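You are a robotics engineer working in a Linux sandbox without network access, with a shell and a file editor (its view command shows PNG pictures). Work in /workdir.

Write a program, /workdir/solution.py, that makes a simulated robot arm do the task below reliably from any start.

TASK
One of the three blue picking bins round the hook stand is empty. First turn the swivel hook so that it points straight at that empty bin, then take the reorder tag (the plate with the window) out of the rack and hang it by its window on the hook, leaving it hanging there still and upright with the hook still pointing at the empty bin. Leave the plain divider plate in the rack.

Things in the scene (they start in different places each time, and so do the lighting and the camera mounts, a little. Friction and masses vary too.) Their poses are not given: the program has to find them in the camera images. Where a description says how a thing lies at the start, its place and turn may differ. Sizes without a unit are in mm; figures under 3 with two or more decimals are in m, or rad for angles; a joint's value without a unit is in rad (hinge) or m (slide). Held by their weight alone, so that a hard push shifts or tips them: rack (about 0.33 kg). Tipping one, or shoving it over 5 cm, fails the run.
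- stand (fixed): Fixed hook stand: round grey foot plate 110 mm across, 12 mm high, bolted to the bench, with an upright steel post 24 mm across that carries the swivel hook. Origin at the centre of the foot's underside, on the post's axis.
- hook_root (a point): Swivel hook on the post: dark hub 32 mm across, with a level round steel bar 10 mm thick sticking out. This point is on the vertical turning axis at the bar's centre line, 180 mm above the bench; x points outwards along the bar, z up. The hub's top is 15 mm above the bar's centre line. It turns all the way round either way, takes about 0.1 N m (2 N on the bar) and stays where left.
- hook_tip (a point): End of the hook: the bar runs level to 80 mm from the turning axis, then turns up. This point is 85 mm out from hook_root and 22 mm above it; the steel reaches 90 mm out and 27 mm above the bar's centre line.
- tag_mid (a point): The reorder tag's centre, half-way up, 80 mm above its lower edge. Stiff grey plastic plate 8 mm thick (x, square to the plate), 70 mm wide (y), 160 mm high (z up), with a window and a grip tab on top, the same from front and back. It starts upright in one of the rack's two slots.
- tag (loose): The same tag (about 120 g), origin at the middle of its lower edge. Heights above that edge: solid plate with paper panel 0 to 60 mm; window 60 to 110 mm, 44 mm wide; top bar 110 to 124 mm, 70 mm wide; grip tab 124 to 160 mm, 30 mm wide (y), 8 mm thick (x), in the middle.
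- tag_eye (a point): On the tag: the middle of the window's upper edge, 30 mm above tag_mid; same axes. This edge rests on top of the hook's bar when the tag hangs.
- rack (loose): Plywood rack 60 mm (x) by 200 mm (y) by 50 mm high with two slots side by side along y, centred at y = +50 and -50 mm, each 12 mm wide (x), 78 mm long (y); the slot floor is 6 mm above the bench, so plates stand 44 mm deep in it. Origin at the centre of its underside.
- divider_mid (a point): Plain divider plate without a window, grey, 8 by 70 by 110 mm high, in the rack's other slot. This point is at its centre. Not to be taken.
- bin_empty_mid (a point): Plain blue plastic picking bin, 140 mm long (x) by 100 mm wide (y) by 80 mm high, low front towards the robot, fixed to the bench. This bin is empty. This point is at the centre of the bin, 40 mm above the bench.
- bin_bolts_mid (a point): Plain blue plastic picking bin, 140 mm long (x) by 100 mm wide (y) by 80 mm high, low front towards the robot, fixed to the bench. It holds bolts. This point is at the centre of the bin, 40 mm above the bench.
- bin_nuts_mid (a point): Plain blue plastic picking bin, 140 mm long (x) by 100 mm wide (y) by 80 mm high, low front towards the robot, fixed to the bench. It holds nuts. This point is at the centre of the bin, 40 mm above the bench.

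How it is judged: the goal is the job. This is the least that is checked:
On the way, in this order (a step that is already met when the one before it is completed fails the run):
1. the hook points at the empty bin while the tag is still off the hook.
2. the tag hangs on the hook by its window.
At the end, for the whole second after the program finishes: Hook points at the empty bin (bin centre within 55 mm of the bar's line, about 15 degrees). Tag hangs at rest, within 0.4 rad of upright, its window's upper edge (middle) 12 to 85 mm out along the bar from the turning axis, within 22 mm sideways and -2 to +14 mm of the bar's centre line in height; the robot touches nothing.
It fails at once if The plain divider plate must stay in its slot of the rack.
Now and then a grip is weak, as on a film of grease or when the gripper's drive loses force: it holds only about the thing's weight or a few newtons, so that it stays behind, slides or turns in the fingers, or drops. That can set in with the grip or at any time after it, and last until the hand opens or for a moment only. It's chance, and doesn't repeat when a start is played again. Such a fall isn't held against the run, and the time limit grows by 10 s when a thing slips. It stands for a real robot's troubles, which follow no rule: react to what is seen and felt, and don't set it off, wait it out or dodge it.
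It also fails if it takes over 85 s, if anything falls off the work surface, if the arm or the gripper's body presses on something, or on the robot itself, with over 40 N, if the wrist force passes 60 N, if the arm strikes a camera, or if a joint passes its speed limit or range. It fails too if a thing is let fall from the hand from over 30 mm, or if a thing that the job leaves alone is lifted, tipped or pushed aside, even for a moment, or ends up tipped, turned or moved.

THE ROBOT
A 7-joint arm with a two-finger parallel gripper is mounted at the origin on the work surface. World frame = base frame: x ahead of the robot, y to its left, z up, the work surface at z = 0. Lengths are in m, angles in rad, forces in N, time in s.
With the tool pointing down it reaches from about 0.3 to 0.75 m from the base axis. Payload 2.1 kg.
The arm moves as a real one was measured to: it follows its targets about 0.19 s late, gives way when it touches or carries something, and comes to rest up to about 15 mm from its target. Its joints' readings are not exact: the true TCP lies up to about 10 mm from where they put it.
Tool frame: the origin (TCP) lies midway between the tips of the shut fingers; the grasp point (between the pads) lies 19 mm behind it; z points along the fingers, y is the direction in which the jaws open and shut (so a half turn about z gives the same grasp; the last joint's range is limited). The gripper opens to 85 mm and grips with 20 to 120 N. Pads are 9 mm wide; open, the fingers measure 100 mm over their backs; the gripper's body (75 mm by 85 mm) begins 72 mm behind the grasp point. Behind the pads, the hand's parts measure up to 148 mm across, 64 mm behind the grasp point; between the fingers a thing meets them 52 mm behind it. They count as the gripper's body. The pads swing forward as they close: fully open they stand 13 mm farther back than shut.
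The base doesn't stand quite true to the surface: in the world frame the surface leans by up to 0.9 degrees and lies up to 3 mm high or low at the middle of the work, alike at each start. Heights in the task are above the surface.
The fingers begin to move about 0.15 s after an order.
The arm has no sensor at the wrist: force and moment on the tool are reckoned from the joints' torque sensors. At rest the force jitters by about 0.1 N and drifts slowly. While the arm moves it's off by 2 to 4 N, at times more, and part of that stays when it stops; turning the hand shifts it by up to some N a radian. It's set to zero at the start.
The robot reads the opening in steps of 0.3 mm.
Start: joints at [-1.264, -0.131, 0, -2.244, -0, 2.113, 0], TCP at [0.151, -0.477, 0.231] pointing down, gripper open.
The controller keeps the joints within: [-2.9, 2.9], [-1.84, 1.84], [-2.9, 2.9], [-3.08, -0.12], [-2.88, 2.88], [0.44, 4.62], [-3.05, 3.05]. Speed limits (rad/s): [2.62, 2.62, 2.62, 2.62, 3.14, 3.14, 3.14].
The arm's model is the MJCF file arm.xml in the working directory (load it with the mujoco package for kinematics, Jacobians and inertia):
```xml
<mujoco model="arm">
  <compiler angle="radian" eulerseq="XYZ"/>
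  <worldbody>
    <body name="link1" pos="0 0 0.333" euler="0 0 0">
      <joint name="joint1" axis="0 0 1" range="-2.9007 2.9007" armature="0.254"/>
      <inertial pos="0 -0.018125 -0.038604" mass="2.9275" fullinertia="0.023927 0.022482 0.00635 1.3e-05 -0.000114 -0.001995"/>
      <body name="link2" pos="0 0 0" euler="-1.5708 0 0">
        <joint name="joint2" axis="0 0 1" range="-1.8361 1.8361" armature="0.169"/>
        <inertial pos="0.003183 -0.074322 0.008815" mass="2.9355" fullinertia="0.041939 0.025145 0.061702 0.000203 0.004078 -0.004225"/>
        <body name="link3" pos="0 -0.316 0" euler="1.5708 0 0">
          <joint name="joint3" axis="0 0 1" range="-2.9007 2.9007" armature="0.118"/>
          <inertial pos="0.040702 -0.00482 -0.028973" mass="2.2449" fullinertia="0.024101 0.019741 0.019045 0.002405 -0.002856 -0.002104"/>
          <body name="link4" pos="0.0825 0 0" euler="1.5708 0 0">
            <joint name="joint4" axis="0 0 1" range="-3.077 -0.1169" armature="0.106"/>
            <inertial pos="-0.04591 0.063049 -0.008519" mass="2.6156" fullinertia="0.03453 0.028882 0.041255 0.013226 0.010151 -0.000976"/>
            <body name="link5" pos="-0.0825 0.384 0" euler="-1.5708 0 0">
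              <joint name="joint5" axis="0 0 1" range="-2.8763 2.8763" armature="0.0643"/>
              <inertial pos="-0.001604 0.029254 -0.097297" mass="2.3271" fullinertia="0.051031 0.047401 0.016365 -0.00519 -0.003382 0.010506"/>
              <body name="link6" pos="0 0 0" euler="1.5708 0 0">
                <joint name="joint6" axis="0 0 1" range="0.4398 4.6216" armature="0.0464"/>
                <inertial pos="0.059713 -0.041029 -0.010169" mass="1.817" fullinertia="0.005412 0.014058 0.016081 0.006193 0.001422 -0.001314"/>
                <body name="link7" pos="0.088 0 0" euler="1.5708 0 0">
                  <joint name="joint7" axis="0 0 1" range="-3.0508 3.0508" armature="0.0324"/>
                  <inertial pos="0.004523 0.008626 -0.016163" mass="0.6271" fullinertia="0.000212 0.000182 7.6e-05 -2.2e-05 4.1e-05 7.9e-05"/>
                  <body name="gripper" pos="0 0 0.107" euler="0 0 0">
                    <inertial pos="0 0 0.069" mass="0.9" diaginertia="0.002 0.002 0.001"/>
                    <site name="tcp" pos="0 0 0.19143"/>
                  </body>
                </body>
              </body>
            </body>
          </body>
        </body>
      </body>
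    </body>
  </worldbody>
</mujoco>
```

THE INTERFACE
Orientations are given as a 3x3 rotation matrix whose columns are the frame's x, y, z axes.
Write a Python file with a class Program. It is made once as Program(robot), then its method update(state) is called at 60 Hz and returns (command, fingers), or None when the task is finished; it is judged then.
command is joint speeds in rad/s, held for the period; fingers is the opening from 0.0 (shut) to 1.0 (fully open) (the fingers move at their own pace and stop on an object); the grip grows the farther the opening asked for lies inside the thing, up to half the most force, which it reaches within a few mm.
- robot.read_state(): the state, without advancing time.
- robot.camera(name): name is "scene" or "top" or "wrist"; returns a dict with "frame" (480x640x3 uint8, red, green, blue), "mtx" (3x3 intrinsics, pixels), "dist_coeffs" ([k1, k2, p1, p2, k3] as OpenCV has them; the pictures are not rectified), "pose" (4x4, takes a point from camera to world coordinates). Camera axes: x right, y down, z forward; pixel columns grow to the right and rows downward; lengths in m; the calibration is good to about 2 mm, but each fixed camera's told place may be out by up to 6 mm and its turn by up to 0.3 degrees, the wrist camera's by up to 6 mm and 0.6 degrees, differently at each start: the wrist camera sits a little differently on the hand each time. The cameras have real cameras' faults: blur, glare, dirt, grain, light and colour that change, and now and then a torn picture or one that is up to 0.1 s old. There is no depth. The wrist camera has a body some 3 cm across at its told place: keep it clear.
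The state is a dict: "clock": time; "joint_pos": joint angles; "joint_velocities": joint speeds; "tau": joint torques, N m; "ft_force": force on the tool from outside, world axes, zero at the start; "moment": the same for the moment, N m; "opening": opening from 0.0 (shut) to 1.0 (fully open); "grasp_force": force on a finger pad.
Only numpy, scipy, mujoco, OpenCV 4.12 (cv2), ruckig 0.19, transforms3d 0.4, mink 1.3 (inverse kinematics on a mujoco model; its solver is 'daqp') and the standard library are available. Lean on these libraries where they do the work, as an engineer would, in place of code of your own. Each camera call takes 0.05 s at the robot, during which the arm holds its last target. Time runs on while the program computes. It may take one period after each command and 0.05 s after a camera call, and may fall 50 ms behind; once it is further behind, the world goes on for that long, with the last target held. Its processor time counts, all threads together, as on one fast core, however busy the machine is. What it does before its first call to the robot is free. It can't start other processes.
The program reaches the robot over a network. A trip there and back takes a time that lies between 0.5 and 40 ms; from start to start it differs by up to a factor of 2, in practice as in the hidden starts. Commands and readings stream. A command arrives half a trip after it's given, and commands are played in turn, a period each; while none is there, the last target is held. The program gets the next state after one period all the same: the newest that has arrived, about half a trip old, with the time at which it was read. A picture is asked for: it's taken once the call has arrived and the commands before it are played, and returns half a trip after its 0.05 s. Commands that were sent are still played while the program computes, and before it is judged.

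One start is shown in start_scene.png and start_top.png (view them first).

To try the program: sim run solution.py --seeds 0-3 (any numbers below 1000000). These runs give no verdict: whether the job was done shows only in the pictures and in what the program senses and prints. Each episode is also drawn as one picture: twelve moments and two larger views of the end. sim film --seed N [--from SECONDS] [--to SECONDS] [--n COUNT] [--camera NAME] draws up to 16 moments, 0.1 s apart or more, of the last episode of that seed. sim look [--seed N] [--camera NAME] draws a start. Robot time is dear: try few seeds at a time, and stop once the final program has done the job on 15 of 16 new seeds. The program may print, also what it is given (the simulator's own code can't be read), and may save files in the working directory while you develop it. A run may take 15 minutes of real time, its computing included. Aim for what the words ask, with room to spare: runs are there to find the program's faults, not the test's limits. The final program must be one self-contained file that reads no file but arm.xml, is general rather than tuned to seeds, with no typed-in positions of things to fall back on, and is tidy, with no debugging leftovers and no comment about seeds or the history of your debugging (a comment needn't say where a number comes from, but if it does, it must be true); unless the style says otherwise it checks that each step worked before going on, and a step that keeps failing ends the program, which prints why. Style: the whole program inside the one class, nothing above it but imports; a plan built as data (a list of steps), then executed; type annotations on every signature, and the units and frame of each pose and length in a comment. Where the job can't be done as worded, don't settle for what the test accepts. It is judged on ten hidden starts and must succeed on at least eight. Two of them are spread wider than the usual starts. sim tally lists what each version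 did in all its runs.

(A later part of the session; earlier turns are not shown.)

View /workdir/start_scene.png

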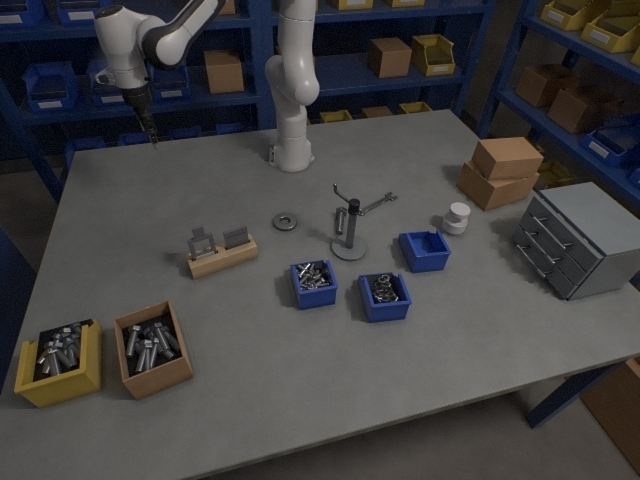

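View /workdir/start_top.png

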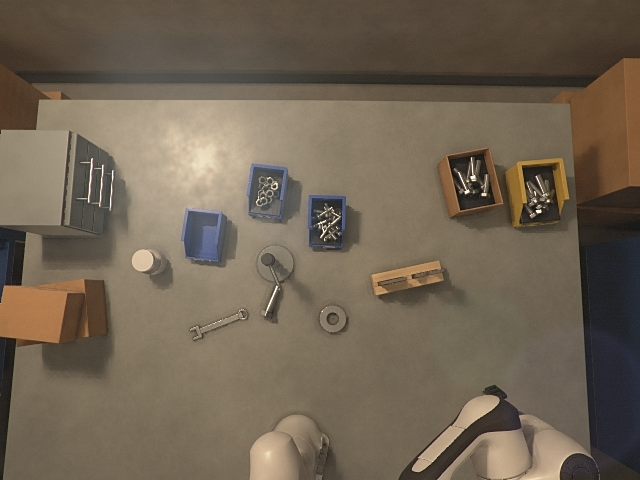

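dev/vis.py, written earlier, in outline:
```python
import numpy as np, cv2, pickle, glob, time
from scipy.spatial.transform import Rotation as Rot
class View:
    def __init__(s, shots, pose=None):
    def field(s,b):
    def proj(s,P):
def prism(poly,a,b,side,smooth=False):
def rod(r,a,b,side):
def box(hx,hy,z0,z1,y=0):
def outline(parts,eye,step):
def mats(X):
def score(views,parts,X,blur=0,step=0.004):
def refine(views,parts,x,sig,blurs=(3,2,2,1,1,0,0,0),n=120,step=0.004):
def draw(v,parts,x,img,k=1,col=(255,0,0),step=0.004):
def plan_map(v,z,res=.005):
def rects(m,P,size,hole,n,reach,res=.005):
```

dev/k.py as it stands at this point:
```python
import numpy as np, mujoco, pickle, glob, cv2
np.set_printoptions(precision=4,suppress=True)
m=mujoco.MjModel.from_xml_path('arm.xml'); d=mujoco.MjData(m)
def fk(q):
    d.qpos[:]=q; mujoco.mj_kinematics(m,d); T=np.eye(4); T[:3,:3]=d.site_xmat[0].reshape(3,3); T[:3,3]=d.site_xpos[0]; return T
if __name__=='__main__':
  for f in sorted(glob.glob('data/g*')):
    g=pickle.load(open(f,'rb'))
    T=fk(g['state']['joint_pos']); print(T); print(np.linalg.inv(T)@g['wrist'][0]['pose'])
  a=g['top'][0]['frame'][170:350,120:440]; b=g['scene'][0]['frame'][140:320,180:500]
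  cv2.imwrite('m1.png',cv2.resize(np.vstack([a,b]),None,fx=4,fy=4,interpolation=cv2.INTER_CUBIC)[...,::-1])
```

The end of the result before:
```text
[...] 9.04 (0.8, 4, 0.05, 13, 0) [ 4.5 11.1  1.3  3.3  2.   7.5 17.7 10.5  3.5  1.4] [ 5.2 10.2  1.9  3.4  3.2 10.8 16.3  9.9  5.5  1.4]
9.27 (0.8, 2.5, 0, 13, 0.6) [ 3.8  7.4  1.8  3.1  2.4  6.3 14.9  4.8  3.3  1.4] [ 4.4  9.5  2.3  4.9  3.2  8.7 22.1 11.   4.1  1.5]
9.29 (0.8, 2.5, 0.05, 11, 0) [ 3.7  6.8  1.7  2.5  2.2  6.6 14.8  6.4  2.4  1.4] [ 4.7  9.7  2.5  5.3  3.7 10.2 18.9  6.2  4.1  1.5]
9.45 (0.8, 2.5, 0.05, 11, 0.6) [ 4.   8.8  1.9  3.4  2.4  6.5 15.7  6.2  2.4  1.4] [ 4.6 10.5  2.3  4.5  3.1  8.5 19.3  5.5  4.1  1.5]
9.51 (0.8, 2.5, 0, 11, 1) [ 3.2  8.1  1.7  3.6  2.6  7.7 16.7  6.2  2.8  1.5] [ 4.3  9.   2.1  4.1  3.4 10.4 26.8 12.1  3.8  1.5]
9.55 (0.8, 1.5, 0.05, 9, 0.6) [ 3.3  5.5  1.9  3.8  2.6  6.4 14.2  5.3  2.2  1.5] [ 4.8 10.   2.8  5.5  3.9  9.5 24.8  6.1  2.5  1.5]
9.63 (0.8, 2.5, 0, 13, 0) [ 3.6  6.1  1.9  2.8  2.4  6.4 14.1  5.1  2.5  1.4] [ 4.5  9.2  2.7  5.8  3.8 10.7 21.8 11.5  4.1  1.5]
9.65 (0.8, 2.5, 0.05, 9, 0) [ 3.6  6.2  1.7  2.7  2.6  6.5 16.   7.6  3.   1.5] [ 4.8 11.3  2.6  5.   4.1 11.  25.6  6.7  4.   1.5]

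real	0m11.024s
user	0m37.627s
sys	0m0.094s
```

```bash
cd /workdir; cat > dev/core.py <<'E'
import sys; sys.path.insert(0,'dev')
from vis import *; from k import fk
from scipy.optimize import differential_evolution
def frame(X):
    X=np.asarray(X,float);T=np.zeros(X.shape[:-1]+(4,4));T[...,:3,:3]=Rot.from_euler('ZYX',X[...,3:]).as_matrix();T[...,:3,3]=X[...,:3];T[...,3,3]=1;return T
def scorer(views,parts,T0,step):
    O=[outline(parts,(np.linalg.inv(T0)@v.pose)[:3,3],step) for v in views]
    O=[np.vstack([np.c_[np.vstack([P,P+.002*T]),np.ones(2*len(P))]]).T.astype(np.float32) for P,T in O]
    def f(Ts,blur):
        tot=0
        for v,P in zip(views,O):
            M=(v.K@np.linalg.inv(v.pose)[:3]@Ts).astype(np.float32);h=(M.reshape(-1,4)@P).reshape(len(Ts),3,2,-1);u=h[:,0]/h[:,2];w=h[:,1]/h[:,2]
            du=u[:,1]-u[:,0];dw=w[:,1]-w[:,0];L=np.sqrt(du*du+dw*dw)+1e-6
            g=cv2.remap(v.field(blur),np.ascontiguousarray(u[:,0]),np.ascontiguousarray(w[:,0]),cv2.INTER_LINEAR)
            tot=tot+((g[...,0]*(dw*dw-du*du)-2*g[...,1]*du*dw)/L).sum(1)/L.sum(1)
        return tot/len(views)
    return f
def fit(views,parts,T0,span,blurs=(3,0),step=.004,n=25,pop=12,seed=None):
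    span=np.array(span,float);free=span>0
    for b in blurs:
        f=scorer(views,parts,T0,step)
        def Ts(x):
            D=np.zeros((x.shape[1],6));D[:,free]=x.T*span[free];return T0@frame(D)
        r=differential_evolution(lambda x:-f(Ts(x),b),[(-1,1)]*free.sum(),popsize=pop,maxiter=n,tol=0,polish=False,vectorized=True,updating='deferred',x0=np.zeros(free.sum()),recombination=.9,mutation=(.4,.8),seed=seed)
        T0=Ts(r.x[:,None])[0];span=span*.3
    return T0,-r.fun
def drawT(v,parts,T,im,k=1,col=(255,0,0),step=.004):
    P,_=outline(parts,(np.linalg.inv(T)@v.pose)[:3,3],step)
    for p in v.proj(P@T[:3,:3].T+T[:3,3]): cv2.circle(im,(int((p[0]+.5)*k),int((p[1]+.5)*k)),1,col,-1)
def six(T): return np.r_[T[:3,3]*1000,Rot.from_matrix(T[:3,:3]).as_euler('ZYX',True)].round(1)
def shift(parts,d): return [(a+d,b+d,c,e) for a,b,c,e in parts]
if __name__=='__main__':
    PADS=[box(.004,.0005,-.056,-.016,s*.043)[:2]+(True,(1,1)) for s in (1,-1)]
    for f in sorted(glob.glob('data/g*')):
        g=pickle.load(open(f,'rb'));Tm=np.linalg.inv(fk(g['state']['joint_pos']))@g['wrist'][0]['pose'];v=View(g['wrist'],Tm);t=time.time()
        print([np.r_[six(T)[:3],s].round(2).tolist() for T,s in [fit([v],PADS,np.eye(4),[.009,.009,.009,0,0,0],(2,0),.002,pop=30,n=15) for _ in range(3)]],(time.time()-t)/3)
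    ims=[];S=shift(STAND+HOOK,[0,0,-.18]);TG=shift(TAG,[0,0,-.11]);RK=shift(RACK,[0,0,-.05])
    for f in sorted(glob.glob('data/e_*')):
        log,sh=pickle.load(open(f,'rb'));c=sh['coarse']
        Tm=np.linalg.inv(fk(log[0][0]['joint_pos']))@sh['start','wrist'][0]['pose'];D,_=fit([View(sh['start','wrist'],Tm)],PADS,np.eye(4),[.009,.009,.009,0,0,0],(2,0),.002,pop=30)
        corr=np.linalg.inv(Tm)@np.linalg.inv(D)@Tm
        V={k:View(sh[k,'wrist'],sh[k,'wrist'][-1]['pose']@corr) for k in ('stand0','stand1','tag0','tag1','tag2')};I={k:(v.rgb*150/np.median(v.rgb)).clip(0,255).astype(np.uint8) for k,v in V.items()}
        print(c['stand'],c['rack'],c['tag'])
        for ks in (['stand0','stand1'],)*3+(['stand0'],['stand1']):
            t=time.time();T,s=fit([V[k] for k in ks],S,frame(c['stand']+[0,0,.18-c['stand'][2],0,0,0]),[.025,.025,.015,.2,.03,.03],(5,2,0));print(ks,six(T),s,time.time()-t)
            if len(ks)==2: Ts=T
        for k in ('stand0','stand1'): drawT(V[k],S,Ts,I[k])
        for ks in (['tag0','tag1'],)*2+(['tag0'],['tag1'],['tag2'],['tag0','tag1','tag2']):
            t=time.time();T,s=fit([V[k] for k in ks],RK,frame(c['rack']+[0,0,.05-c['rack'][2],0,0,0]),[.025,.025,.015,.1,.02,.02],(5,2,0),.006)
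            T2,s2=fit([V[k] for k in ks],TG,T@frame([0,-.05,.066,0,0,0]),[.005,.005,.002,.04,.03,0],(1.5,0));print(ks,six(T),round(s,2),six(T2),six(np.linalg.inv(T)@T2),round(s2,2),time.time()-t)
        for k in ks: drawT(V[k],RK,T,I[k]);drawT(V[k],TG,T2,I[k],col=(0,255,0))
        ims.append(np.hstack([I['stand0'][:330,260:560],I['stand1'][:330,:330],I['tag0'][:330,100:300],I['tag1'][:330,350:550],I['tag2'][20:350,250:400]]))
    cv2.imwrite('m1.png',cv2.resize(np.vstack(ims),None,fx=1.6,fy=1.6)[...,::-1])
E
OMP_NUM_THREADS=1 python3 dev/core.py
```

View /workdir/m1.png

```text
[[1.8, 3.3, -0.4, 1.09], [1.7, 3.3, -0.3, 1.09], [1.7, 3.3, -0.3, 1.09]] 0.030622005462646484
[[2.5, -2.4, -1.0, 1.1], [2.5, -2.4, -1.1, 1.1], [2.5, -2.4, -1.1, 1.1]] 0.029489596684773762
[[-1.2, -0.6, -2.1, 1.11], [-1.1, -0.7, -2.3, 1.11], [-1.2, -0.6, -2.1, 1.11]] 0.029282331466674805
[[-0.3, 0.9, -0.8, 1.1], [-0.3, 0.9, -0.7, 1.1], [-0.3, 0.9, -0.7, 1.1]] 0.02960960070292155
[[2.8, 3.1, 3.4, 1.11], [2.8, 3.1, 3.3, 1.11], [2.8, 3.1, 3.3, 1.11]] 0.02932874361673991
[[4.1, -2.3, 2.0, 1.1], [4.1, -2.3, -1.1, 1.09], [4.1, -2.3, 2.1, 1.1]] 0.029680411020914715
[[-0.7, -2.5, -7.5, 1.12], [-0.7, -2.5, -7.5, 1.12], [-0.7, -2.5, -7.5, 1.12]] 0.029584328333536785
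[[-4.8, -1.9, 3.4, 1.09], [-4.8, -1.9, 3.3, 1.09], [-4.8, -1.9, 3.4, 1.09]] 0.029081265131632488
[[-0.8, -2.9, -0.7, 1.1], [-0.8, -2.9, -0.7, 1.1], [-0.8, -2.9, -0.7, 1.1]] 0.03008119265238444
[[-1.9, -0.9, 3.2, 1.08], [-1.9, -0.9, 3.3, 1.08], [-1.9, -0.9, 3.2, 1.08]] 0.02968422571818034
[[3.5, -1.2, 1.7, 1.1], [3.5, -1.2, 1.7, 1.1], [-1.1, -3.8, -6.7, 0.87]] 0.029445568720499676
[[0.7, 1.6, 0.2, 1.07], [0.7, 1.6, 0.3, 1.07], [0.7, 1.6, 0.2, 1.07]] 0.0291748841603597
[ 0.5411  0.0897  0.0111 -2.7925  0.      0.    ] [ 0.4752 -0.2418  0.0106 -0.1889  0.      0.    ] [ 0.4663 -0.2939  0.0161 -0.1889  0.      0.    ]
['stand0', 'stand1'] [ 542.7   85.7  180.8 -160.8    0.2    0.3] 0.7713024616241455 0.11417460441589355
['stand0', 'stand1'] [ 542.7   85.7  180.9 -160.8    0.2    0.3] 0.7702178955078125 0.09230828285217285
['stand0', 'stand1'] [ 542.7   85.8  180.9 -160.7    0.2    0.4] 0.7691628932952881 0.09235358238220215
['stand0'] [ 544.5   83.6  178.8 -160.1    0.    -0.1] 0.9429977536201477 0.06852245330810547
['stand1'] [ 542.3   85.8  178.8 -160.4    0.2    0.3] 1.0273011922836304 0.07070374488830566
['tag0', 'tag1'] [ 472.6 -257.    47.8  -12.     0.7   -0.7] 1.01 [ 462.5 -304.6  115.8  -11.9    0.6   -0.7] [ -0.8 -49.6  67.4   0.   -0.1   0. ] 0.67 0.14029765129089355
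['tag0', 'tag1'] [ 472.7 -256.7   47.9  -12.     0.7   -1. ] 1.01 [ 462.5 -304.6  115.8  -12.     0.6   -1. ] [ -0.8 -50.1  67.1  -0.1  -0.1   0. ] 0.67 0.12721514701843262
['tag0'] [ 473.5 -255.2   49.8  -12.1    0.7   -1. ] 1.1 [ 462.1 -304.4  114.2  -12.1    0.2   -1. ] [ -1.7 -51.6  63.4  -0.   -0.5  -0. ] 0.85 0.09834027290344238
['tag1'] [ 471.7 -257.8   49.8  -11.7   -0.7    0.5] 0.94 [ 463.3 -306.3  112.8  -11.4    1.1    0.5] [  2.4 -48.6  63.4   0.3   1.8   0. ] 0.66 0.0970923900604248
['tag2'] [ 484.3 -258.3   51.8  -11.3   -1.1    0.9] 0.75 [ 471.8 -304.3  115.7   -9.8   -1.3    0.8] [ -2.  -46.6  64.6   1.6  -0.2  -0. ] 0.46 0.11424517631530762
['tag0', 'tag1', 'tag2'] [ 473.1 -254.9   48.5  -11.9    0.7   -1.5] 1.09 [ 462.7 -304.7  116.1  -11.6    0.3   -1.5] [ -0.8 -52.7  66.2   0.3  -0.4   0. ] 0.66 0.14903044700622559
[ 0.4751  0.1822 -0.0085  3.002   0.      0.    ] [ 0.4088 -0.2433  0.007  -0.108   0.      0.    ] [ 0.4125 -0.3047  0.0112 -0.108   0.      0.    ]
['stand0', 'stand1'] [487.6 170.6 179.6 170.    0.8  -0.3] 0.7981686592102051 0.10979437828063965
['stand0', 'stand1'] [487.6 170.6 179.5 170.    0.8  -0.3] 0.7994299530982971 0.09664463996887207
['stand0', 'stand1'] [487.6 170.6 179.6 170.    0.8  -0.3] 0.797632098197937 0.09138345718383789
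['stand0'] [490.2 169.7 179.9 169.7   0.3  -0.3] 0.9652082920074463 0.07057499885559082
['stand1'] [487.2 170.8 179.9 169.6   0.7  -0.4] 0.9583258032798767 0.06811738014221191
['tag0', 'tag1'] [ 415.2 -266.6   47.5   -7.3    0.6   -1.4] 0.89 [ 408.7 -314.8  115.8   -7.8    0.    -1.4] [ -1.  -50.3  67.1  -0.5  -0.6  -0. ] 0.53 0.1418771743774414
['tag0', 'tag1'] [ 415.2 -266.7   47.5   -7.3    0.7   -1.4] 0.89 [ 408.7 -314.9  115.8   -7.7   -0.    -1.4] [ -1.1 -50.2  67.   -0.4  -0.7  -0. ] 0.53 0.13398075103759766
['tag0'] [ 415.7 -265.6   48.4   -7.3    0.7   -1. ] 1.04 [ 407.7 -315.1  112.7   -7.5    0.    -1. ] [ -2.4 -51.2  63.4  -0.2  -0.6  -0. ] 0.7 0.09935665130615234
['tag1'] [ 413.9 -267.3   49.8   -7.5   -0.8   -0.9] 1.0 [ 408.3 -316.9  114.    -7.8    1.2   -0.8] [  1.9 -50.9  63.5  -0.4   2.    0. ] 0.55 0.09712672233581543
['tag2'] [ 415.1 -265.3   50.1   -7.3    1.2   -0.9] 1.43 [ 408.1 -314.6  116.5   -8.3    1.1   -1. ] [ -2.2 -50.8  65.6  -0.9  -0.1  -0. ] 0.69 0.09954714775085449
['tag0', 'tag1', 'tag2'] [ 415.2 -265.2   48.5   -7.4    0.7   -1.5] 1.01 [ 408.3 -315.2  114.8   -8.2    0.5   -1.5] [ -1.3 -52.1  65.   -0.8  -0.2  -0. ] 0.55 0.1403968334197998
```

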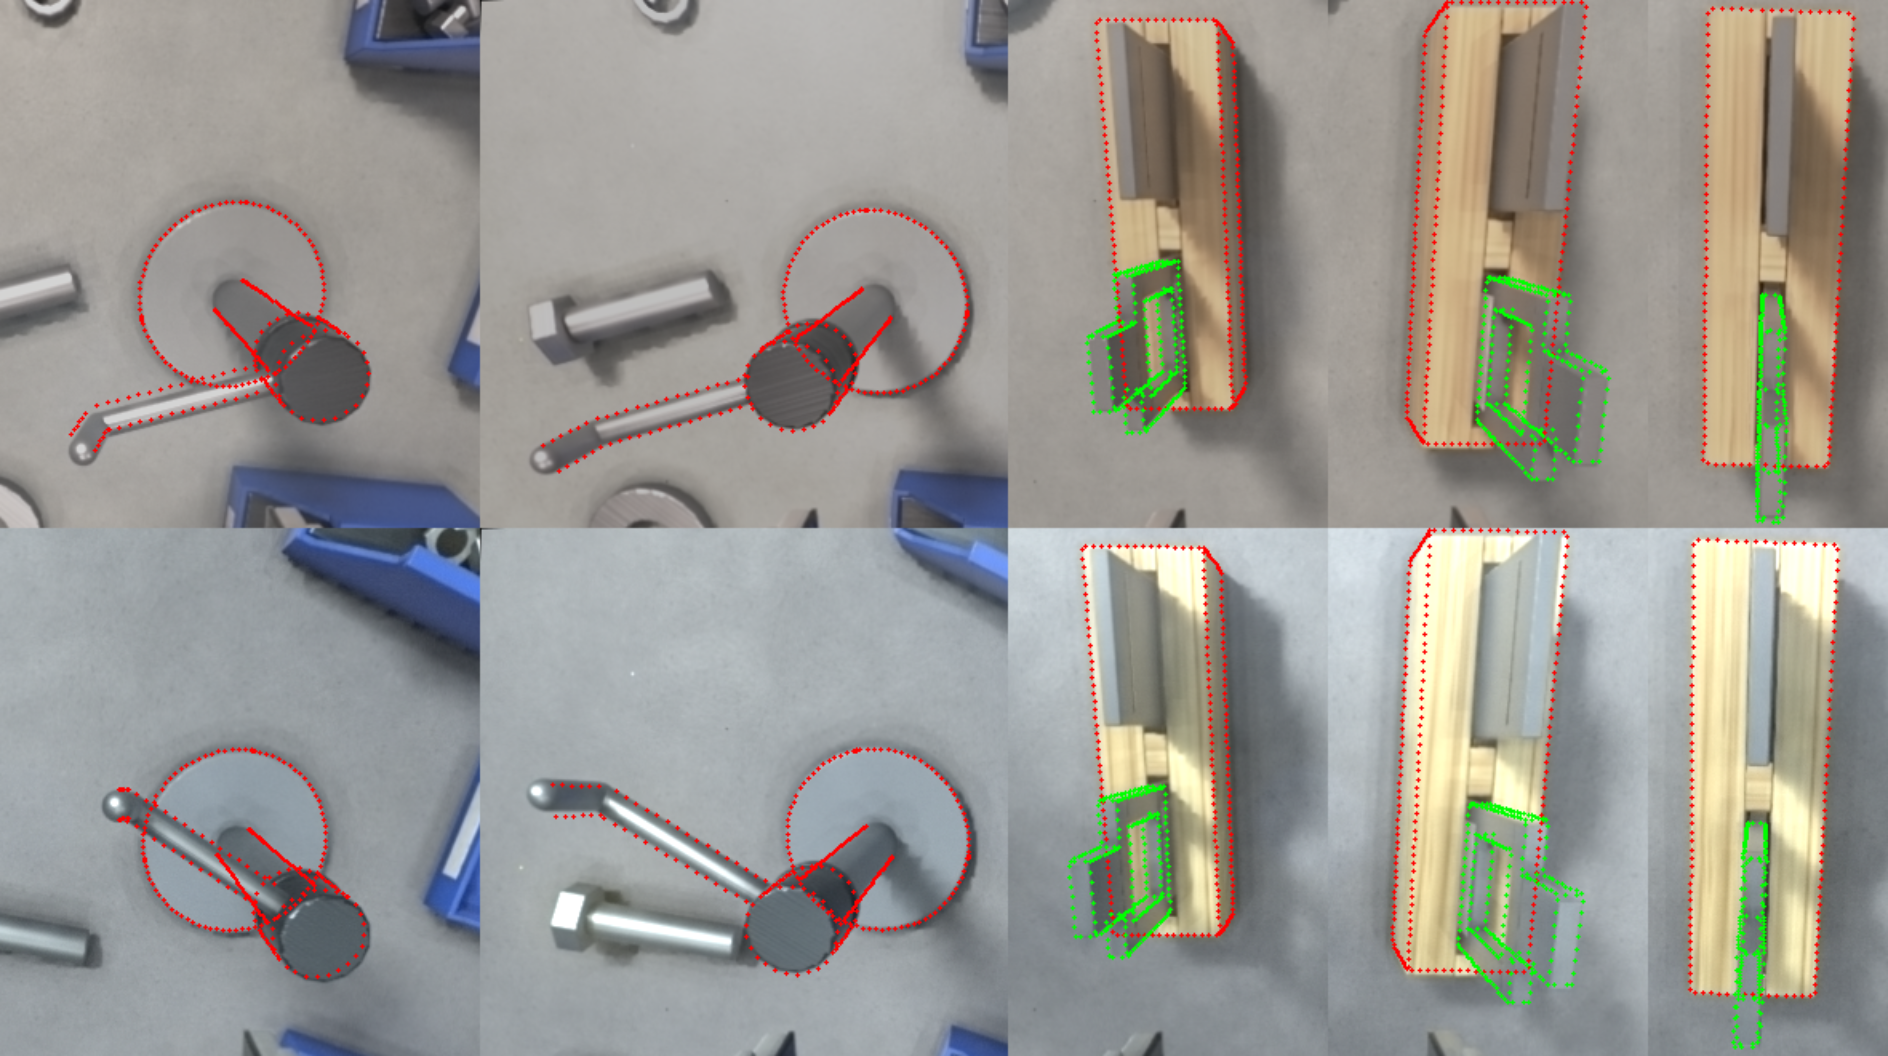

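```bash
cd /workdir; cat > solution.py <<'E'
from collections import deque
from typing import Any, Callable, Generator, NamedTuple, Sequence

import cv2
import mink
import mujoco
import numpy as np
import ruckig
from scipy.optimize import differential_evolution
from scipy.spatial.transform import Rotation


class Program:
    Motion = Generator[np.ndarray, None, Any]

    PERIOD = 1 / 60
    BAR_HEIGHT = 0.180
    BAR_RADIUS = 0.005
    RACK_HEIGHT = 0.050
    EYE_ABOVE_RACK = 0.066
    FLIP = np.diag([1.0, -1.0, -1.0, 1.0])
    HALF_TURN = np.diag([-1.0, -1.0, 1.0, 1.0])
    LAG_PERIODS = 10
    STICTION = np.array([0.005, 0.005, 0.006, 0.011, 0.009, 0.013, 0.007])

    class Failure(Exception):
        pass

    class Step(NamedTuple):
        name: str
        action: Callable[[], "Program.Motion"]
        resume: str
        tries: int

    class Prism(NamedTuple):
        start: np.ndarray
        end: np.ndarray
        smooth: bool
        caps: tuple[bool, bool]

    class Shape(NamedTuple):
        prisms: list["Program.Prism"]
        solids: Sequence[tuple[Sequence[float], Sequence[float]]] = ()

    class View:
        def __init__(self, shots: list[dict], pose: np.ndarray) -> None:
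            a, b, c = (shot["frame"] for shot in shots)
            median = np.maximum(np.minimum(a, b), np.minimum(np.maximum(a, b), c))
            self.pose = pose
            self.mtx = np.array(shots[0]["mtx"])
            rgb = cv2.undistort(median.astype(np.float32), self.mtx, np.array(shots[0]["dist_coeffs"]))
            self.log = np.log(cv2.GaussianBlur(rgb, (0, 0), 0.8) + 20)
            gx, gy = cv2.Sobel(self.log, cv2.CV_32F, 1, 0), cv2.Sobel(self.log, cv2.CV_32F, 0, 1)
            xx, yy, xy = (cv2.transform(g, np.ones((1, 3))) for g in (gx * gx, gy * gy, gx * gy))
            energy = xx + yy
            level = cv2.GaussianBlur(energy, (0, 0), 2.5) + 6 * np.median(energy[::4, ::4]) + 1e-3
            cos2, sin2 = (xx - yy) / level, 2 * xy / level
            self.fields = {0.0: np.dstack([cos2, sin2]) / np.sqrt(cv2.magnitude(cos2, sin2) + 0.3)[..., None]}

        def edges(self, blur: float) -> np.ndarray:
            if blur not in self.fields:
                self.fields[blur] = cv2.GaussianBlur(self.fields[0.0], (0, 0), blur)
            return self.fields[blur]

        def project(self, points: np.ndarray) -> np.ndarray:
            rays = (points - self.pose[:3, 3]) @ self.pose[:3, :3] @ self.mtx.T
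            return (rays[..., :2] / rays[..., 2:]).astype(np.float32)

    def __init__(self, robot: Any) -> None:
        self.robot = robot
        model = mujoco.MjModel.from_xml_path("arm.xml")
        self.ik = mink.Configuration(model)
        self.fk = mink.Configuration(model)
        self.reach_task = mink.FrameTask("tcp", "site", 1.0, 0.3, lm_damping=1e-3)
        self.posture_task = mink.PostureTask(model, cost=np.array([0, 0, 0.02, 0, 0, 0, 0]) + 1e-4)
        self.limits = [mink.ConfigurationLimit(model, min_distance_from_limits=0.08)]
        self.rng = np.random.default_rng(0)
        self.build_shapes()
        self.fingers = 1.0
        self.plan = [
            self.Step("survey", self.survey, "survey", 3),
            self.Step("measure hook", self.measure_hook, "measure hook", 3),
            self.Step("turn hook", self.turn_hook, "turn hook", 4),
            self.Step("grip tag", self.grip_tag, "grip tag", 3),
            self.Step("carry tag", self.carry_tag, "grip tag", 1),
            self.Step("hang tag", self.hang_tag, "grip tag", 1),
            self.Step("check", self.check_job, "check", 1),
        ]
        self.run = self.execute()

    def update(self, state: dict) -> tuple[np.ndarray, float] | None:
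        self.state = state
        speeds = next(self.run, None)
        return None if speeds is None else (speeds, self.fingers)

    def execute(self) -> Motion:
        self.start_servo()
        names = [step.name for step in self.plan]
        failures = dict.fromkeys(names, 0)
        index = 0
        while index < len(self.plan):
            step = self.plan[index]
            try:
                yield from step.action()
                index += 1
            except self.Failure as failure:
                failures[step.name] += 1
                print(f"{self.state['clock']:.1f} s, {step.name}: {failure}")
                if failures[step.name] >= step.tries:
                    print(f"Giving up: '{step.name}' keeps failing.")
                    return
                index = names.index(step.resume)
        print("Done.")

    def survey(self) -> Motion:
        yield from self.pause(0.05)
        self.mount = np.eye(4)
        wrist = self.look("wrist")
        wrist.pose = told = np.linalg.inv(self.hand()) @ wrist.pose
        pads, score = self.fit([wrist], self.pads, np.eye(4), [0.009] * 3 + [0] * 3, (2, 0), 0.002, 50)
        if score < 0.6:
            raise self.Failure("the wrist camera does not see the finger pads")
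        self.mount = np.linalg.inv(told) @ np.linalg.inv(pads) @ told
        top, scene = self.look("top"), self.look("scene")
        x, y = np.meshgrid(np.arange(0.1, 1.05, 0.005), np.arange(-0.8, 0.8, 0.005), indexing="ij")
        grid = np.dstack([x, y, np.full_like(x, 0.055)])
        colour = cv2.remap(top.log, top.project(grid), None, cv2.INTER_LINEAR)
        tint = colour[..., 2] - colour[..., 0]
        tint -= np.median(tint)
        blue, wood = np.clip(tint / 0.35, 0, 1), np.clip(-tint / 0.25, 0, 1)
        bins = self.find_rectangles(blue, grid, (0.14, 0.10), 3, 0.98)
        centres = np.array([pose[:3, 3] for pose in bins])
        bare = [blue[np.linalg.norm(grid - centre, axis=2) < 0.03].mean() for centre in centres]
        if np.diff(np.sort(bare))[-1] < 0.15:
            raise self.Failure("cannot tell which bin is empty")
        self.empty_bin = centres[np.argmax(bare)]
        rack = self.find_rectangles(wood, grid, (0.06, 0.20), 1, 0.8)[0]
        self.rack = self.pose(z=self.RACK_HEIGHT - 0.055) @ rack
        spans = np.linalg.norm(grid[..., None, :] - centres, axis=-1)
        spots = grid[(spans.min(-1) > 0.10) & (spans.max(-1) < 0.36)]
        if not len(spots):
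            raise self.Failure("the blue bins do not stand round one spot")
        poses = np.tile(self.pose(z=self.BAR_HEIGHT), (len(spots), 1, 1))
        poses[:, :2, 3] = spots[:, :2]
        hook = poses[np.argmax(self.scorer([top, scene], self.stand, poses.mean(0), 0.008)(poses, 1.5))]
        self.hook, score = self.fit([top, scene], self.stand, hook, [0.01] * 3 + [0] * 3, (1,))
        if score < 0.3:
            raise self.Failure("cannot find the hook stand")
        self.hook[2, 3] = self.BAR_HEIGHT
        self.hand_yaw = self.wrist_yaw(self.hook, self.bearing() + np.pi / 2)

    def bearing(self) -> float:
        offset = self.empty_bin - self.hook[:3, 3]
        return np.arctan2(offset[1], offset[0])

    def aim_error(self) -> float:
        return self.wrap(self.bearing() - self.yaw(self.hook))

    def by_hook(self, angle: float, radius: float, height: float) -> np.ndarray:
        x, y, z = self.hook[:3, 3] + [radius * np.cos(angle), radius * np.sin(angle), height]
        return self.pose(x, y, z, self.hand_yaw)

    def sight_hook(self, view: View, reach: float) -> None:
        hook, _ = self.fit([view], self.stand, self.level(self.hook), [reach, reach, reach / 2, 0, 0.03, 0.03], (5, 2))
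        turns = hook @ self.frames(np.outer(np.radians(np.arange(-180, 180, 1.5)), [0, 0, 0, 1, 0, 0]))
        scores = np.concatenate([self.scorer([view], self.bar, part[len(part) // 2], 0.003)(part, 1.0)
                                 for part in np.split(turns, 12)])
        hook, score = self.fit([view], self.stand_and_bar, turns[np.argmax(scores)], [0.003] * 3 + [0.06, 0.02, 0.02], (1.5, 0))
        if score < 0.45 or scores.max() < 0.2:
            raise self.Failure("the wrist camera does not see the hook")
        self.hook = hook

    def measure_hook(self) -> Motion:
        yield from self.move(self.by_hook(self.bearing(), -0.04, 0.085) @ self.pose(x=0.02), 0.45)
        yield from self.settle()
        self.sight_hook(self.look("wrist"), 0.03)

    def turn_hook(self) -> Motion:
        radius, depth = 0.05, -0.012
        turn = self.aim_error()
        sense = np.sign(turn)
        start = self.yaw(self.hook) - sense * np.arcsin(0.028 / radius)
        sweep = self.yaw(self.hook) + turn - sense * np.arcsin(0.0095 / radius) - start
        self.fingers = 0.0
        yield from self.move(self.by_hook(start, radius, 0.045), 0.25)
        yield from self.settle(0.005)
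        yield from self.move(self.by_hook(start, radius, depth), 0.1, 8.0)
        def arc(share: float) -> np.ndarray:
            return self.by_hook(start + share * sweep, radius, depth)
        yield from self.follow(arc, abs(sweep) * radius, 0.07, 0.1, 10.0)
        yield from self.settle()
        yield from self.move(self.by_hook(start + sweep - sense * 0.25, radius, depth), 0.1)
        yield from self.move(self.by_hook(start + sweep - sense * 0.25, radius, 0.05), 0.2)
        self.fingers = 1.0
        yield from self.move(self.by_hook(self.bearing(), 0.06, 0.07), 0.2)
        yield from self.settle()
        self.sight_hook(self.look("wrist"), 0.008)
        if abs(self.aim_error()) > np.radians(5):
            raise self.Failure(f"the hook is {np.degrees(self.aim_error()):.0f} degrees off the empty bin")

    def grip_tag(self) -> Motion:
        yaw = self.yaw(self.rack) + np.pi / 2
        yaw += np.pi * (abs(self.wrap(yaw - self.hand_yaw)) > np.pi / 2)
        self.rack = self.pose(*self.rack[:3, 3], yaw + np.pi / 2)
        self.fingers = 1.0
        yield from self.move(self.pose(*self.rack[:2, 3], 0.25, yaw) @ self.pose(0.03, 0.09), 0.45)
        yield from self.settle()
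        view = self.look("wrist")
        self.rack, score = self.fit([view], self.rack_shape, self.rack, [0.025, 0.025, 0.012, 0.15, 0.02, 0.02], (5, 2, 0), 0.006, 20)
        if score < 0.5:
            raise self.Failure("the wrist camera does not see the rack")
        fits = [self.fit([view], self.racked_tag, self.rack @ self.pose(y=y, z=self.EYE_ABOVE_RACK), [0.004, 0.005, 0, 0.03, 0.03, 0], (1.5, 0)) for y in (0.05, -0.05)]
        tag, score = fits[int(fits[1][1] > fits[0][1])]
        grip = self.pose(z=0.012, yaw=-np.pi / 2)
        yield from self.move(self.level(tag) @ self.pose(z=0.065) @ grip, 0.25)
        yield from self.settle()
        view = self.look("wrist")
        in_rack = np.linalg.inv(self.rack) @ tag
        self.rack, score = self.fit([view], self.rack_shape, self.rack, [0.005, 0.005, 0.004, 0.02, 0.02, 0.02], (2, 0), 0.006)
        tag, score = self.fit([view], self.racked_tag, self.rack @ in_rack, [0.003, 0.002, 0, 0.02, 0.02, 0], (1.5, 0))
        self.look("scene")
        self.fingers = 0.4
        yield from self.move(self.level(tag) @ grip, 0.1, 8.0)
        yield from self.settle(0.0015)
        self.fingers = 0.0
        yield from self.pause(0.8)
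        self.hold = np.linalg.inv(self.hand()) @ tag
        self.look("wrist")
        self.check_held()

    def check_held(self) -> None:
        if self.state["opening"] < 0.04:
            raise self.Failure("the tag is not in the hand")

    def carry_tag(self) -> Motion:
        yield from self.move(self.pose(z=0.065) @ self.goal, 0.1, 10.0)
        start = self.goal.copy()
        start[2, 3] = 0.24
        yield from self.move(start, 0.2)
        yield from self.settle()
        self.look("wrist"), self.look("scene")
        self.check_held()
        end = self.tag_on_bar(0.115, 0.036)
        centre = self.hook[:3, 3]
        a, b = start[:3, 3] - centre, end[:3, 3] - centre
        first = np.arctan2(a[1], a[0])
        sweep = self.wrap(np.arctan2(b[1], b[0]) - first)
        ra, rb = np.hypot(*a[:2]), np.hypot(*b[:2])
        line = self.line(start, end)
        def path(share: float) -> np.ndarray:
            pose = line(share)
            angle, radius = first + sweep * share ** 2, rb + (ra - rb) * (1 - share) ** 1.5 + 0.03 * np.sin(np.pi * share ** 2)
            pose[:2, 3] = centre[:2] + radius * np.array([np.cos(angle), np.sin(angle)])
            return pose
        yield from self.follow(path, abs(ra - rb) + abs(sweep) * rb * 1.5, 0.3, 0.5)
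        yield from self.settle()
        self.look("wrist"), self.look("scene")
        self.check_held()

    def tag_on_bar(self, out: float, up: float) -> np.ndarray:
        tag = self.level(self.hook) @ self.pose(x=out, z=up)
        hand = tag @ np.linalg.inv(self.hold)
        if abs(self.wrap(self.yaw(hand) - self.hand_yaw)) > np.pi / 2:
            hand = tag @ self.HALF_TURN @ np.linalg.inv(self.hold)
        return hand

    def hang_tag(self) -> Motion:
        yield from self.move(self.tag_on_bar(0.05, 0.036), 0.06, 6.0)
        yield from self.move(self.tag_on_bar(0.05, 0.012), 0.06, 6.0)
        yield from self.settle()
        self.look("wrist"), self.look("scene")
        yield from self.move(self.tag_on_bar(0.05, 0.002), 0.02, 6.0)
        yield from self.settle()
        for opening in np.linspace(0.05, 0.14, 50):
            self.fingers = opening
            yield self.servo()
        self.fingers = 0.35
        yield from self.pause(0.5)
        yield from self.move(self.pose(z=0.08) @ self.goal, 0.15)

    def check_job(self) -> Motion:
        self.fingers = 1.0
        yield from self.move(self.by_hook(self.bearing(), -0.04, 0.1), 0.25)
        yield from self.settle()
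        for _ in range(4):
            self.look("wrist"), self.look("scene")
            yield from self.pause(0.3)

    # Motion

    def start_servo(self) -> None:
        self.target = np.array(self.state["joint_pos"])
        self.ik.update(self.target)
        self.posture_task.set_target(self.target)
        self.references = deque([self.target] * self.LAG_PERIODS, self.LAG_PERIODS + 1)
        self.trim = np.zeros(7)
        self.goal = self.hand()

    def hand(self) -> np.ndarray:
        self.fk.update(np.array(self.state["joint_pos"]))
        return self.fk.get_transform_frame_to_world("tcp", "site").as_matrix() @ self.FLIP

    def servo(self) -> np.ndarray:
        self.reach_task.set_target(mink.SE3.from_matrix(self.goal @ self.FLIP))
        step = mink.solve_ik(self.ik, [self.reach_task, self.posture_task], 1.0, "daqp", 1e-6, limits=self.limits)
        speed = step / self.PERIOD
        speed /= max(1.0, np.abs(speed).max() / 1.8)
        self.ik.integrate_inplace(speed, self.PERIOD)
        self.references.append(self.ik.q)
        error = self.references[0] - self.state["joint_pos"]
        if np.abs(self.references[-1] - self.references[0]).max() < 0.06:
            self.trim = np.clip(self.trim + 2.5 * self.PERIOD * np.clip(error, -0.012, 0.012), -0.03, 0.03)
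        wanted = self.ik.q + 0.03 * speed + self.STICTION * np.tanh(speed / 0.02) + 0.7 * np.clip(error, -0.04, 0.04) + self.trim
        command = np.clip((wanted - self.target) / self.PERIOD, -2.1, 2.1)
        self.target = self.target + command * self.PERIOD
        return command

    def pause(self, seconds: float) -> Motion:
        for _ in range(round(seconds / self.PERIOD)):
            yield self.servo()

    def settle(self, tolerance: float = 0.004) -> Motion:
        recent = deque(maxlen=9)
        for _ in range(80):
            yield self.servo()
            recent.append(self.hand()[:3, 3])
            still = len(recent) == recent.maxlen and np.linalg.norm(recent[-1] - recent[0]) < 0.0007
            if still and np.linalg.norm(recent[-1] - self.goal[:3, 3]) < tolerance:
                return

    def line(self, start: np.ndarray, end: np.ndarray) -> Callable[[float], np.ndarray]:
        a, b = self.coordinates(start), self.coordinates(end)
        def path(share: float) -> np.ndarray:
            return self.frames(a + share * (b - a))
        return path

    def move(self, pose: np.ndarray, speed: float, force_limit: float = 25.0) -> Motion:
        change = self.coordinates(pose) - self.coordinates(self.goal)
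        length = max(np.linalg.norm(change[:3]), np.linalg.norm(change[3:]) * min(speed, 0.35) / 1.2)
        yield from self.follow(self.line(self.goal, pose), length, speed, min(0.9, 4 * speed), force_limit)

    def follow(self, path: Callable[[float], np.ndarray], length: float, speed: float, acceleration: float, force_limit: float = 25.0) -> Motion:
        length = max(length, 1e-4)
        profile = ruckig.InputParameter(1)
        profile.current_position, profile.target_position = [0.0], [length]
        profile.max_velocity, profile.max_acceleration, profile.max_jerk = [speed], [acceleration], [8 * acceleration]
        timing = ruckig.Trajectory(1)
        ruckig.Ruckig(1).calculate(profile, timing)
        rest = np.array(self.state["ft_force"])
        for time in np.arange(self.PERIOD, timing.duration + self.PERIOD, self.PERIOD):
            if np.linalg.norm(self.state["ft_force"] - rest) > force_limit:
                self.goal = self.hand()
                raise self.Failure("the hand ran into something")
            self.goal = path(timing.at_time(min(time, timing.duration))[0][0] / length)
            yield self.servo()

    # Geometry

    @staticmethod
    def wrap(angle: float) -> float:
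        return (angle + np.pi) % (2 * np.pi) - np.pi

    @staticmethod
    def yaw(pose: np.ndarray) -> float:
        return np.arctan2(pose[1, 0], pose[0, 0])

    @staticmethod
    def frames(coordinates: np.ndarray) -> np.ndarray:
        poses = np.zeros(coordinates.shape[:-1] + (4, 4))
        poses[..., :3, :3] = Rotation.from_euler("ZYX", coordinates[..., 3:]).as_matrix()
        poses[..., :3, 3] = coordinates[..., :3]
        poses[..., 3, 3] = 1
        return poses

    def pose(self, x: float = 0, y: float = 0, z: float = 0, yaw: float = 0, pitch: float = 0, roll: float = 0) -> np.ndarray:
        return self.frames(np.array([x, y, z, yaw, pitch, roll], float))

    def coordinates(self, pose: np.ndarray) -> np.ndarray:
        yaw, pitch, roll = Rotation.from_matrix(pose[:3, :3]).as_euler("ZYX")
        azimuth = np.arctan2(pose[1, 3], pose[0, 3])
        return np.r_[pose[:3, 3], azimuth + self.wrap(yaw - azimuth), pitch, roll]

    def level(self, pose: np.ndarray) -> np.ndarray:
        return self.pose(*pose[:3, 3], self.yaw(pose))

    def wrist_yaw(self, place: np.ndarray, yaw: float) -> float:
        azimuth = np.arctan2(place[1, 3], place[0, 3])
        return azimuth + self.wrap(2 * (yaw - azimuth)) / 2

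    # Vision

    def prism(self, outline: Any, start: Sequence[float], end: Sequence[float], across: Sequence[float], smooth: bool = False, caps: tuple[bool, bool] = (True, True)) -> Prism:
        axis = np.subtract(end, start)
        ring = np.array(outline) @ np.array([across, np.cross(axis / np.linalg.norm(axis), across)])
        return self.Prism(ring + start, ring + end, smooth, caps)

    def build_shapes(self) -> None:
        angles = np.linspace(0, 2 * np.pi, 32, endpoint=False)
        circle = np.c_[np.cos(angles), np.sin(angles)]
        square = np.array([(1, 1), (-1, 1), (-1, -1), (1, -1)])
        x, y, bare = (1, 0, 0), (0, 1, 0), (False, False)
        hub = [((-0.013, -0.013, -0.02), (0.013, 0.013, 0.014))]
        self.stand = self.Shape([
            self.prism(0.055 * circle, (0, 0, -0.18), (0, 0, -0.168), x, True, (False, True)),
            self.prism(0.012 * circle, (0, 0, -0.168), (0, 0, -0.03), x, True, bare),
            self.prism(0.016 * circle, (0, 0, -0.02), (0, 0, 0.015), x, True, (False, True))], hub)
        self.bar = self.Shape([
            self.prism(0.005 * circle, (0.018, 0, 0), (0.08, 0, 0), y, True, bare),
            self.prism(0.005 * circle, (0.08, 0, 0), (0.085, 0, 0.024), y, True, bare)], hub)
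        self.stand_and_bar = self.Shape(self.stand.prisms + self.bar.prisms, hub)
        self.rack_shape = self.Shape([self.prism(square * (0.03, 0.1), (0, 0, -0.05), (0, 0, 0), x)])
        self.pads = self.Shape([self.prism(square * (0.004, 0.0005), (0, side, 0.016), (0, side, 0.056), x, True)
                                for side in (0.043, -0.043)])
        self.tag_shape, self.racked_tag = (self.plate(bottom) for bottom in (-0.11, -0.066))

    def plate(self, bottom: float) -> Shape:
        half = [(0.035, bottom), (0.035, 0.014), (0.015, 0.014), (0.015, 0.05)]
        rim = half + [(-y, z) for y, z in reversed(half)]
        window = [(0.022, -0.05), (-0.022, -0.05), (-0.022, 0), (0.022, 0)]
        blocks = [(-0.035, 0.035, bottom, -0.05), (-0.035, -0.022, bottom, 0.014), (0.022, 0.035, bottom, 0.014),
                  (-0.035, 0.035, 0, 0.014), (-0.015, 0.015, 0, 0.05)]
        return self.Shape([self.prism(ring, (-0.004, 0, 0), (0.004, 0, 0), (0, 1, 0)) for ring in (rim, window)],
                          [((-0.004, y0, z0), (0.004, y1, z1)) for y0, y1, z0, z1 in blocks])

    def look(self, camera: str) -> View:
        shots = [self.robot.camera(camera) for _ in range(3)]
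        pose = np.array(shots[1]["pose"])
        return self.View(shots, pose @ self.mount if camera == "wrist" else pose)

    @staticmethod
    def outline(shape: Shape, eye: np.ndarray, spacing: float) -> tuple[np.ndarray, np.ndarray]:
        lines = []
        for start, end, smooth, caps in shape.prisms:
            axis = end[0] - start[0]
            facing = np.sum((eye - start) * np.cross(np.roll(start, -1, 0) - start, axis), axis=1) > 0
            before = np.roll(facing, 1)
            lines.append(np.stack([start, end], 1)[facing != before if smooth else facing | before])
            for ring, outwards, drawn in ((start, -axis, caps[0]), (end, axis, caps[1])):
                if drawn:
                    lines.append(np.stack([ring, np.roll(ring, -1, 0)], 1)[facing | ((eye - ring[0]) @ outwards > 0)])
        tails, heads = np.concatenate(lines).transpose(1, 0, 2)
        lengths = np.linalg.norm(heads - tails, axis=1)
        ends = np.r_[0, np.cumsum(lengths)]
        stations = np.arange(spacing / 2, ends[-1], spacing)
        which = np.searchsorted(ends, stations) - 1
        directions = ((heads - tails) / lengths[:, None])[which]
        points = tails[which] + directions * (stations - ends[which])[:, None]
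        seen = np.ones(len(points), bool)
        for low, high in shape.solids:
            crossings = (np.array([np.add(low, 1e-4), np.subtract(high, 1e-4)])[:, None] - points) / (eye - points + 1e-9)
            seen &= crossings.min(0).max(1).clip(0) > crossings.max(0).min(1)
        return points[seen], directions[seen]

    def scorer(self, views: list[View], shape: Shape, near: np.ndarray, spacing: float) -> Callable[[np.ndarray, float], np.ndarray]:
        samples = []
        for view in views:
            points, directions = self.outline(shape, (np.linalg.inv(near) @ view.pose)[:3, 3], spacing)
            both = np.vstack([points, points + 0.002 * directions])
            samples.append(np.c_[both, np.ones(len(both))].T.astype(np.float32))

        def score(poses: np.ndarray, blur: float) -> np.ndarray:
            total = np.zeros(len(poses))
            for view, sample in zip(views, samples):
                cameras = (view.mtx @ np.linalg.inv(view.pose)[:3] @ poses).astype(np.float32)
                rays = (cameras.reshape(-1, 4) @ sample).reshape(len(poses), 3, 2, -1)
                u, v = rays[:, 0] / rays[:, 2], rays[:, 1] / rays[:, 2]
                du, dv = u[:, 1] - u[:, 0], v[:, 1] - v[:, 0]
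                length = np.sqrt(du * du + dv * dv) + 1e-6
                edge = cv2.remap(view.edges(blur), u[:, 0].copy(), v[:, 0].copy(), cv2.INTER_LINEAR)
                total += ((edge[..., 0] * (dv * dv - du * du) - 2 * edge[..., 1] * du * dv) / length).sum(1) / length.sum(1)
            return total / len(views)
        return score

    def fit(self, views: list[View], shape: Shape, guess: np.ndarray, span: Sequence[float], blurs: Sequence[float], spacing: float = 0.004, crowd: int = 14) -> tuple[np.ndarray, float]:
        axes = np.diag(span)[np.flatnonzero(span)]
        for blur in blurs:
            score = self.scorer(views, shape, guess, spacing)

            def cost(shifts: np.ndarray) -> np.ndarray:
                return -score(guess @ self.frames(shifts.T @ axes), blur)
            best = differential_evolution(cost, [(-1, 1)] * len(axes), popsize=crowd, maxiter=22, tol=0, mutation=(0.4, 0.8), recombination=0.9, seed=self.rng, polish=False, x0=np.zeros(len(axes)), updating="deferred", vectorized=True)
            guess, axes = guess @ self.frames(best.x @ axes), 0.3 * axes
        return guess, -best.fun

    def find_rectangles(self, paint: np.ndarray, grid: np.ndarray, size: tuple[float, float], count: int, reach: float) -> list[np.ndarray]:
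        x, y = np.mgrid[-26:27, -26:27] * 0.005
        yaws = np.radians(np.arange(-90, 90, 10))
        responses = []
        for yaw in yaws:
            outside = np.maximum(abs(x * np.cos(yaw) + y * np.sin(yaw)) - size[0] / 2, abs(y * np.cos(yaw) - x * np.sin(yaw)) - size[1] / 2)
            rim, surround = (outside > -0.02) & (outside < 0), (outside > 0.008) & (outside < 0.025)
            responses.append(cv2.filter2D(paint, -1, rim / rim.sum() - 1.5 * surround / surround.sum()))
        responses = np.dstack(responses)
        responses[np.hypot(grid[..., 0], grid[..., 1]) > reach] = 0
        found = []
        for _ in range(count):
            row, column, turn = np.unravel_index(responses.argmax(), responses.shape)
            if responses[row, column, turn] < 0.2:
                raise self.Failure("the top camera does not see the bins and the rack")
            found.append(self.pose(*grid[row, column], yaws[turn]))
            responses[np.linalg.norm(grid - grid[row, column], axis=2) < 0.1] = 0
        return found
E
cat > dev/wrap.py <<'E'

import pickle, sys, traceback
Base=Program
def six(T): return np.r_[T[:3,3]*1000,Rotation.from_matrix(T[:3,:3]).as_euler('ZYX',True)].round(1).tolist()
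class Program(Base):
    def __init__(s,robot):
        super().__init__(robot); s.L=[]; s.S=[]; s.F=[]; s.notes=[]; s.saved=False
    def where(s):
        g=s.run;n=[]
        while g is not None and hasattr(g,'gi_code'): n.append(g.gi_code.co_name); g=g.gi_yieldfrom
        return '/'.join(n[1:])
    def look(s,camera):
        r=s.robot; shots=[]
        class R:
            def camera(_,n): shots.append(r.camera(n)); return shots[-1]
        s.robot=R(); v=super().look(camera); s.robot=r; v.id=len(s.S)
        s.S.append(dict(t=s.state['clock'],cam=camera,shots=shots,pose=v.pose,hand=s.hand(),by=sys._getframe(1).f_code.co_name,hold=getattr(s,'hold',None),hook=getattr(s,'hook',None),rack=getattr(s,'rack',None)))
        return v
    def fit(s,views,shape,guess,*a,**k):
        T,sc=super().fit(views,shape,guess,*a,**k)
        name=[n for n,v in vars(s).items() if v is shape]
        s.F.append(dict(t=s.state['clock'],ids=[getattr(v,'id',-1) for v in views],poses=[v.pose for v in views],shape=name[0] if name else '?',guess=guess,T=T,score=sc,by=sys._getframe(1).f_code.co_name)); return T,sc
    def save(s):
        name='data/r_%06d.pkl'%(int(abs([x for x in s.S if x['cam']=='top'][0]['pose'][0,3])*1e8)%1000000)
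        pickle.dump(dict(L=s.L,S=s.S,F=s.F,bin=getattr(s,'empty_bin',None)),open(name,'wb')); print(name)
    def update(s,st):
        try: r=super().update(st)
        except Exception: traceback.print_exc(file=sys.stdout); r=None
        s.L.append(dict(st=st,goal=s.goal,target=s.target,f=s.fingers,w=s.where()))
        if r is None or st['clock']>94 and not s.saved: s.saved=True; s.save()
        return r
E
cat > dev/go.sh <<'E'
cd /workdir; cat solution.py dev/wrap.py $2 > dev/logged.py; sim run dev/logged.py --seeds $1
E
cat > dev/rep.py <<'E'
import sys; sys.path.insert(0,'dev'); sys.path.insert(0,'.')
import pickle,numpy as np,cv2
from solution import Program
from k import fk
from scipy.spatial.transform import Rotation
P=Program(None)
def six(T): return np.r_[T[:3,3]*1000,Rotation.from_matrix(T[:3,:3]).as_euler('ZYX',True)].round(1).tolist()
def load(n): return pickle.load(open(f'data/r_{n}.pkl','rb'))
def view(D,i): return P.View(D['S'][i]['shots'],D['S'][i]['pose'])
def img(v,k=1):
    im=(np.exp(v.log)-20);im=(im*130/np.median(im)).clip(0,255).astype(np.uint8);return cv2.resize(im,None,fx=k,fy=k,interpolation=cv2.INTER_CUBIC)
def draw(v,shape,T,im,k=1,col=(255,0,0),sp=.004):
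    p,_=P.outline(shape,(np.linalg.inv(T)@v.pose)[:3,3],sp)
    for q in v.project(p@T[:3,:3].T+T[:3,3]): cv2.circle(im,(int((q[0]+.5)*k),int((q[1]+.5)*k)),1,col,-1)
def tile(ims,n,f='m1.png'):
    while len(ims)%n: ims.append(ims[0]*0)
    cv2.imwrite(f,np.vstack([np.hstack(ims[i:i+n]) for i in range(0,len(ims),n)])[...,::-1])
def fits(D):
    for f in D['F']: print('%.1f'%f['t'],f['by'],f['shape'],f['ids'],six(f['T']),'%.2f'%f['score'])
def trace(D,a,b,n=6):
    for l in D['L'][::n]:
        s=l['st']
        if a<=s['clock']<=b: print('%.2f'%s['clock'],l['w'],(l['goal'][:3,3]*1000).round(0),((fk(s['joint_pos'])-l['goal'])[:3,3]*1000).round(1),s['ft_force'].round(1),s['moment'].round(2),'%.2f %.3f %.1f'%(l['f'],s['opening'],s['grasp_force']))
def phases(D):
    w=None
    for i,l in enumerate(D['L']):
        if l['w']!=w:
            w=l['w'];s=l['st'];print('%.2f'%s['clock'],w,((fk(s['joint_pos'])-l['goal'])[:3,3]*1000).round(1),s['ft_force'].round(1))
def pics(D,ids=None,n=4):
    ims=[]
    for i in ids or range(len(D['S'])):
        v=view(D,i);im=img(v)
        for f in D['F']:
            if i in f['ids'] and hasattr(P,f['shape']): v.pose=f['poses'][f['ids'].index(i)];draw(v,getattr(P,f['shape']),f['T'],im,sp=.006)
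        if D['S'][i]['cam']=='scene': im=cv2.resize(im[60:330,150:510],(640,480))
        cv2.putText(im,'%d %.1f %s'%(i,D['S'][i]['t'],D['S'][i]['by']),(5,20),0,.7,(255,255,0),2);ims.append(cv2.resize(im,(480,360),interpolation=cv2.INTER_AREA))
    tile(ims,n)
if __name__=='__main__':
    D=load(sys.argv[1]);fits(D);phases(D);pics(D)
E
bash dev/go.sh 0-1
```

```text
seed 0: stopped at 23.57 s: the program stopped with an error, or used up its computing time (23.57 s, 0.4 s of it while the program computed)
  peaks (forces smoothed over 0.04 s; joint_speed as a share of its limit): {'wrist_N': 4.2, 'joint_speed': 0.37}
  printed:
    /workdir/dev/logged.py:252: RuntimeWarning: invalid value encountered in scalar power
      angle, radius = first + sweep * share ** 2, rb + (ra - rb) * (1 - share) ** 1.5 + 0.03 * np.sin(np.pi * share ** 2)
    Traceback (most recent call last):
    ValueError: expected 7 finite numbers
seed 1: stopped at 29.27 s: the program stopped with an error, or used up its computing time (29.27 s, 0.47 s of it while the program computed)
  peaks (forces smoothed over 0.04 s; joint_speed as a share of its limit): {'wrist_N': 4.75, 'joint_speed': 0.51}
  printed:
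    /workdir/dev/logged.py:252: RuntimeWarning: invalid value encountered in scalar power
      angle, radius = first + sweep * share ** 2, rb + (ra - rb) * (1 - share) ** 1.5 + 0.03 * np.sin(np.pi * share ** 2)
    Traceback (most recent call last):
    ValueError: expected 7 finite numbers
    10.9 s, turn hook: the hook is 9 degrees off the empty bin
seed 0 drawn, picture: /workdir/pics/film_16_0.png
seed 1 drawn, picture: /workdir/pics/film_16_1.png
2 run
```

```bash
cd /workdir; python3 - <<'E'
s=open('solution.py').read()
s=s.replace("self.goal = path(timing.at_time(min(time, timing.duration))[0][0] / length)","self.goal = path(np.clip(timing.at_time(min(time, timing.duration))[0][0] / length, 0, 1))")
open('solution.py','w').write(s)
E
bash dev/go.sh 1
```

```text
seed 1: ran (33.35 s, 0.38 s of it while the program computed)
  peaks (forces smoothed over 0.04 s; joint_speed as a share of its limit): {'wrist_N': 8.52, 'joint_speed': 0.51}
  printed:
    10.9 s, turn hook: the hook is 9 degrees off the empty bin
    32.0 s, hang tag: the hand ran into something
    Giving up: 'hang tag' keeps failing.
    data/r_791180.pkl
seed 1 drawn, picture: /workdir/pics/film_17_1.png
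1 run
```

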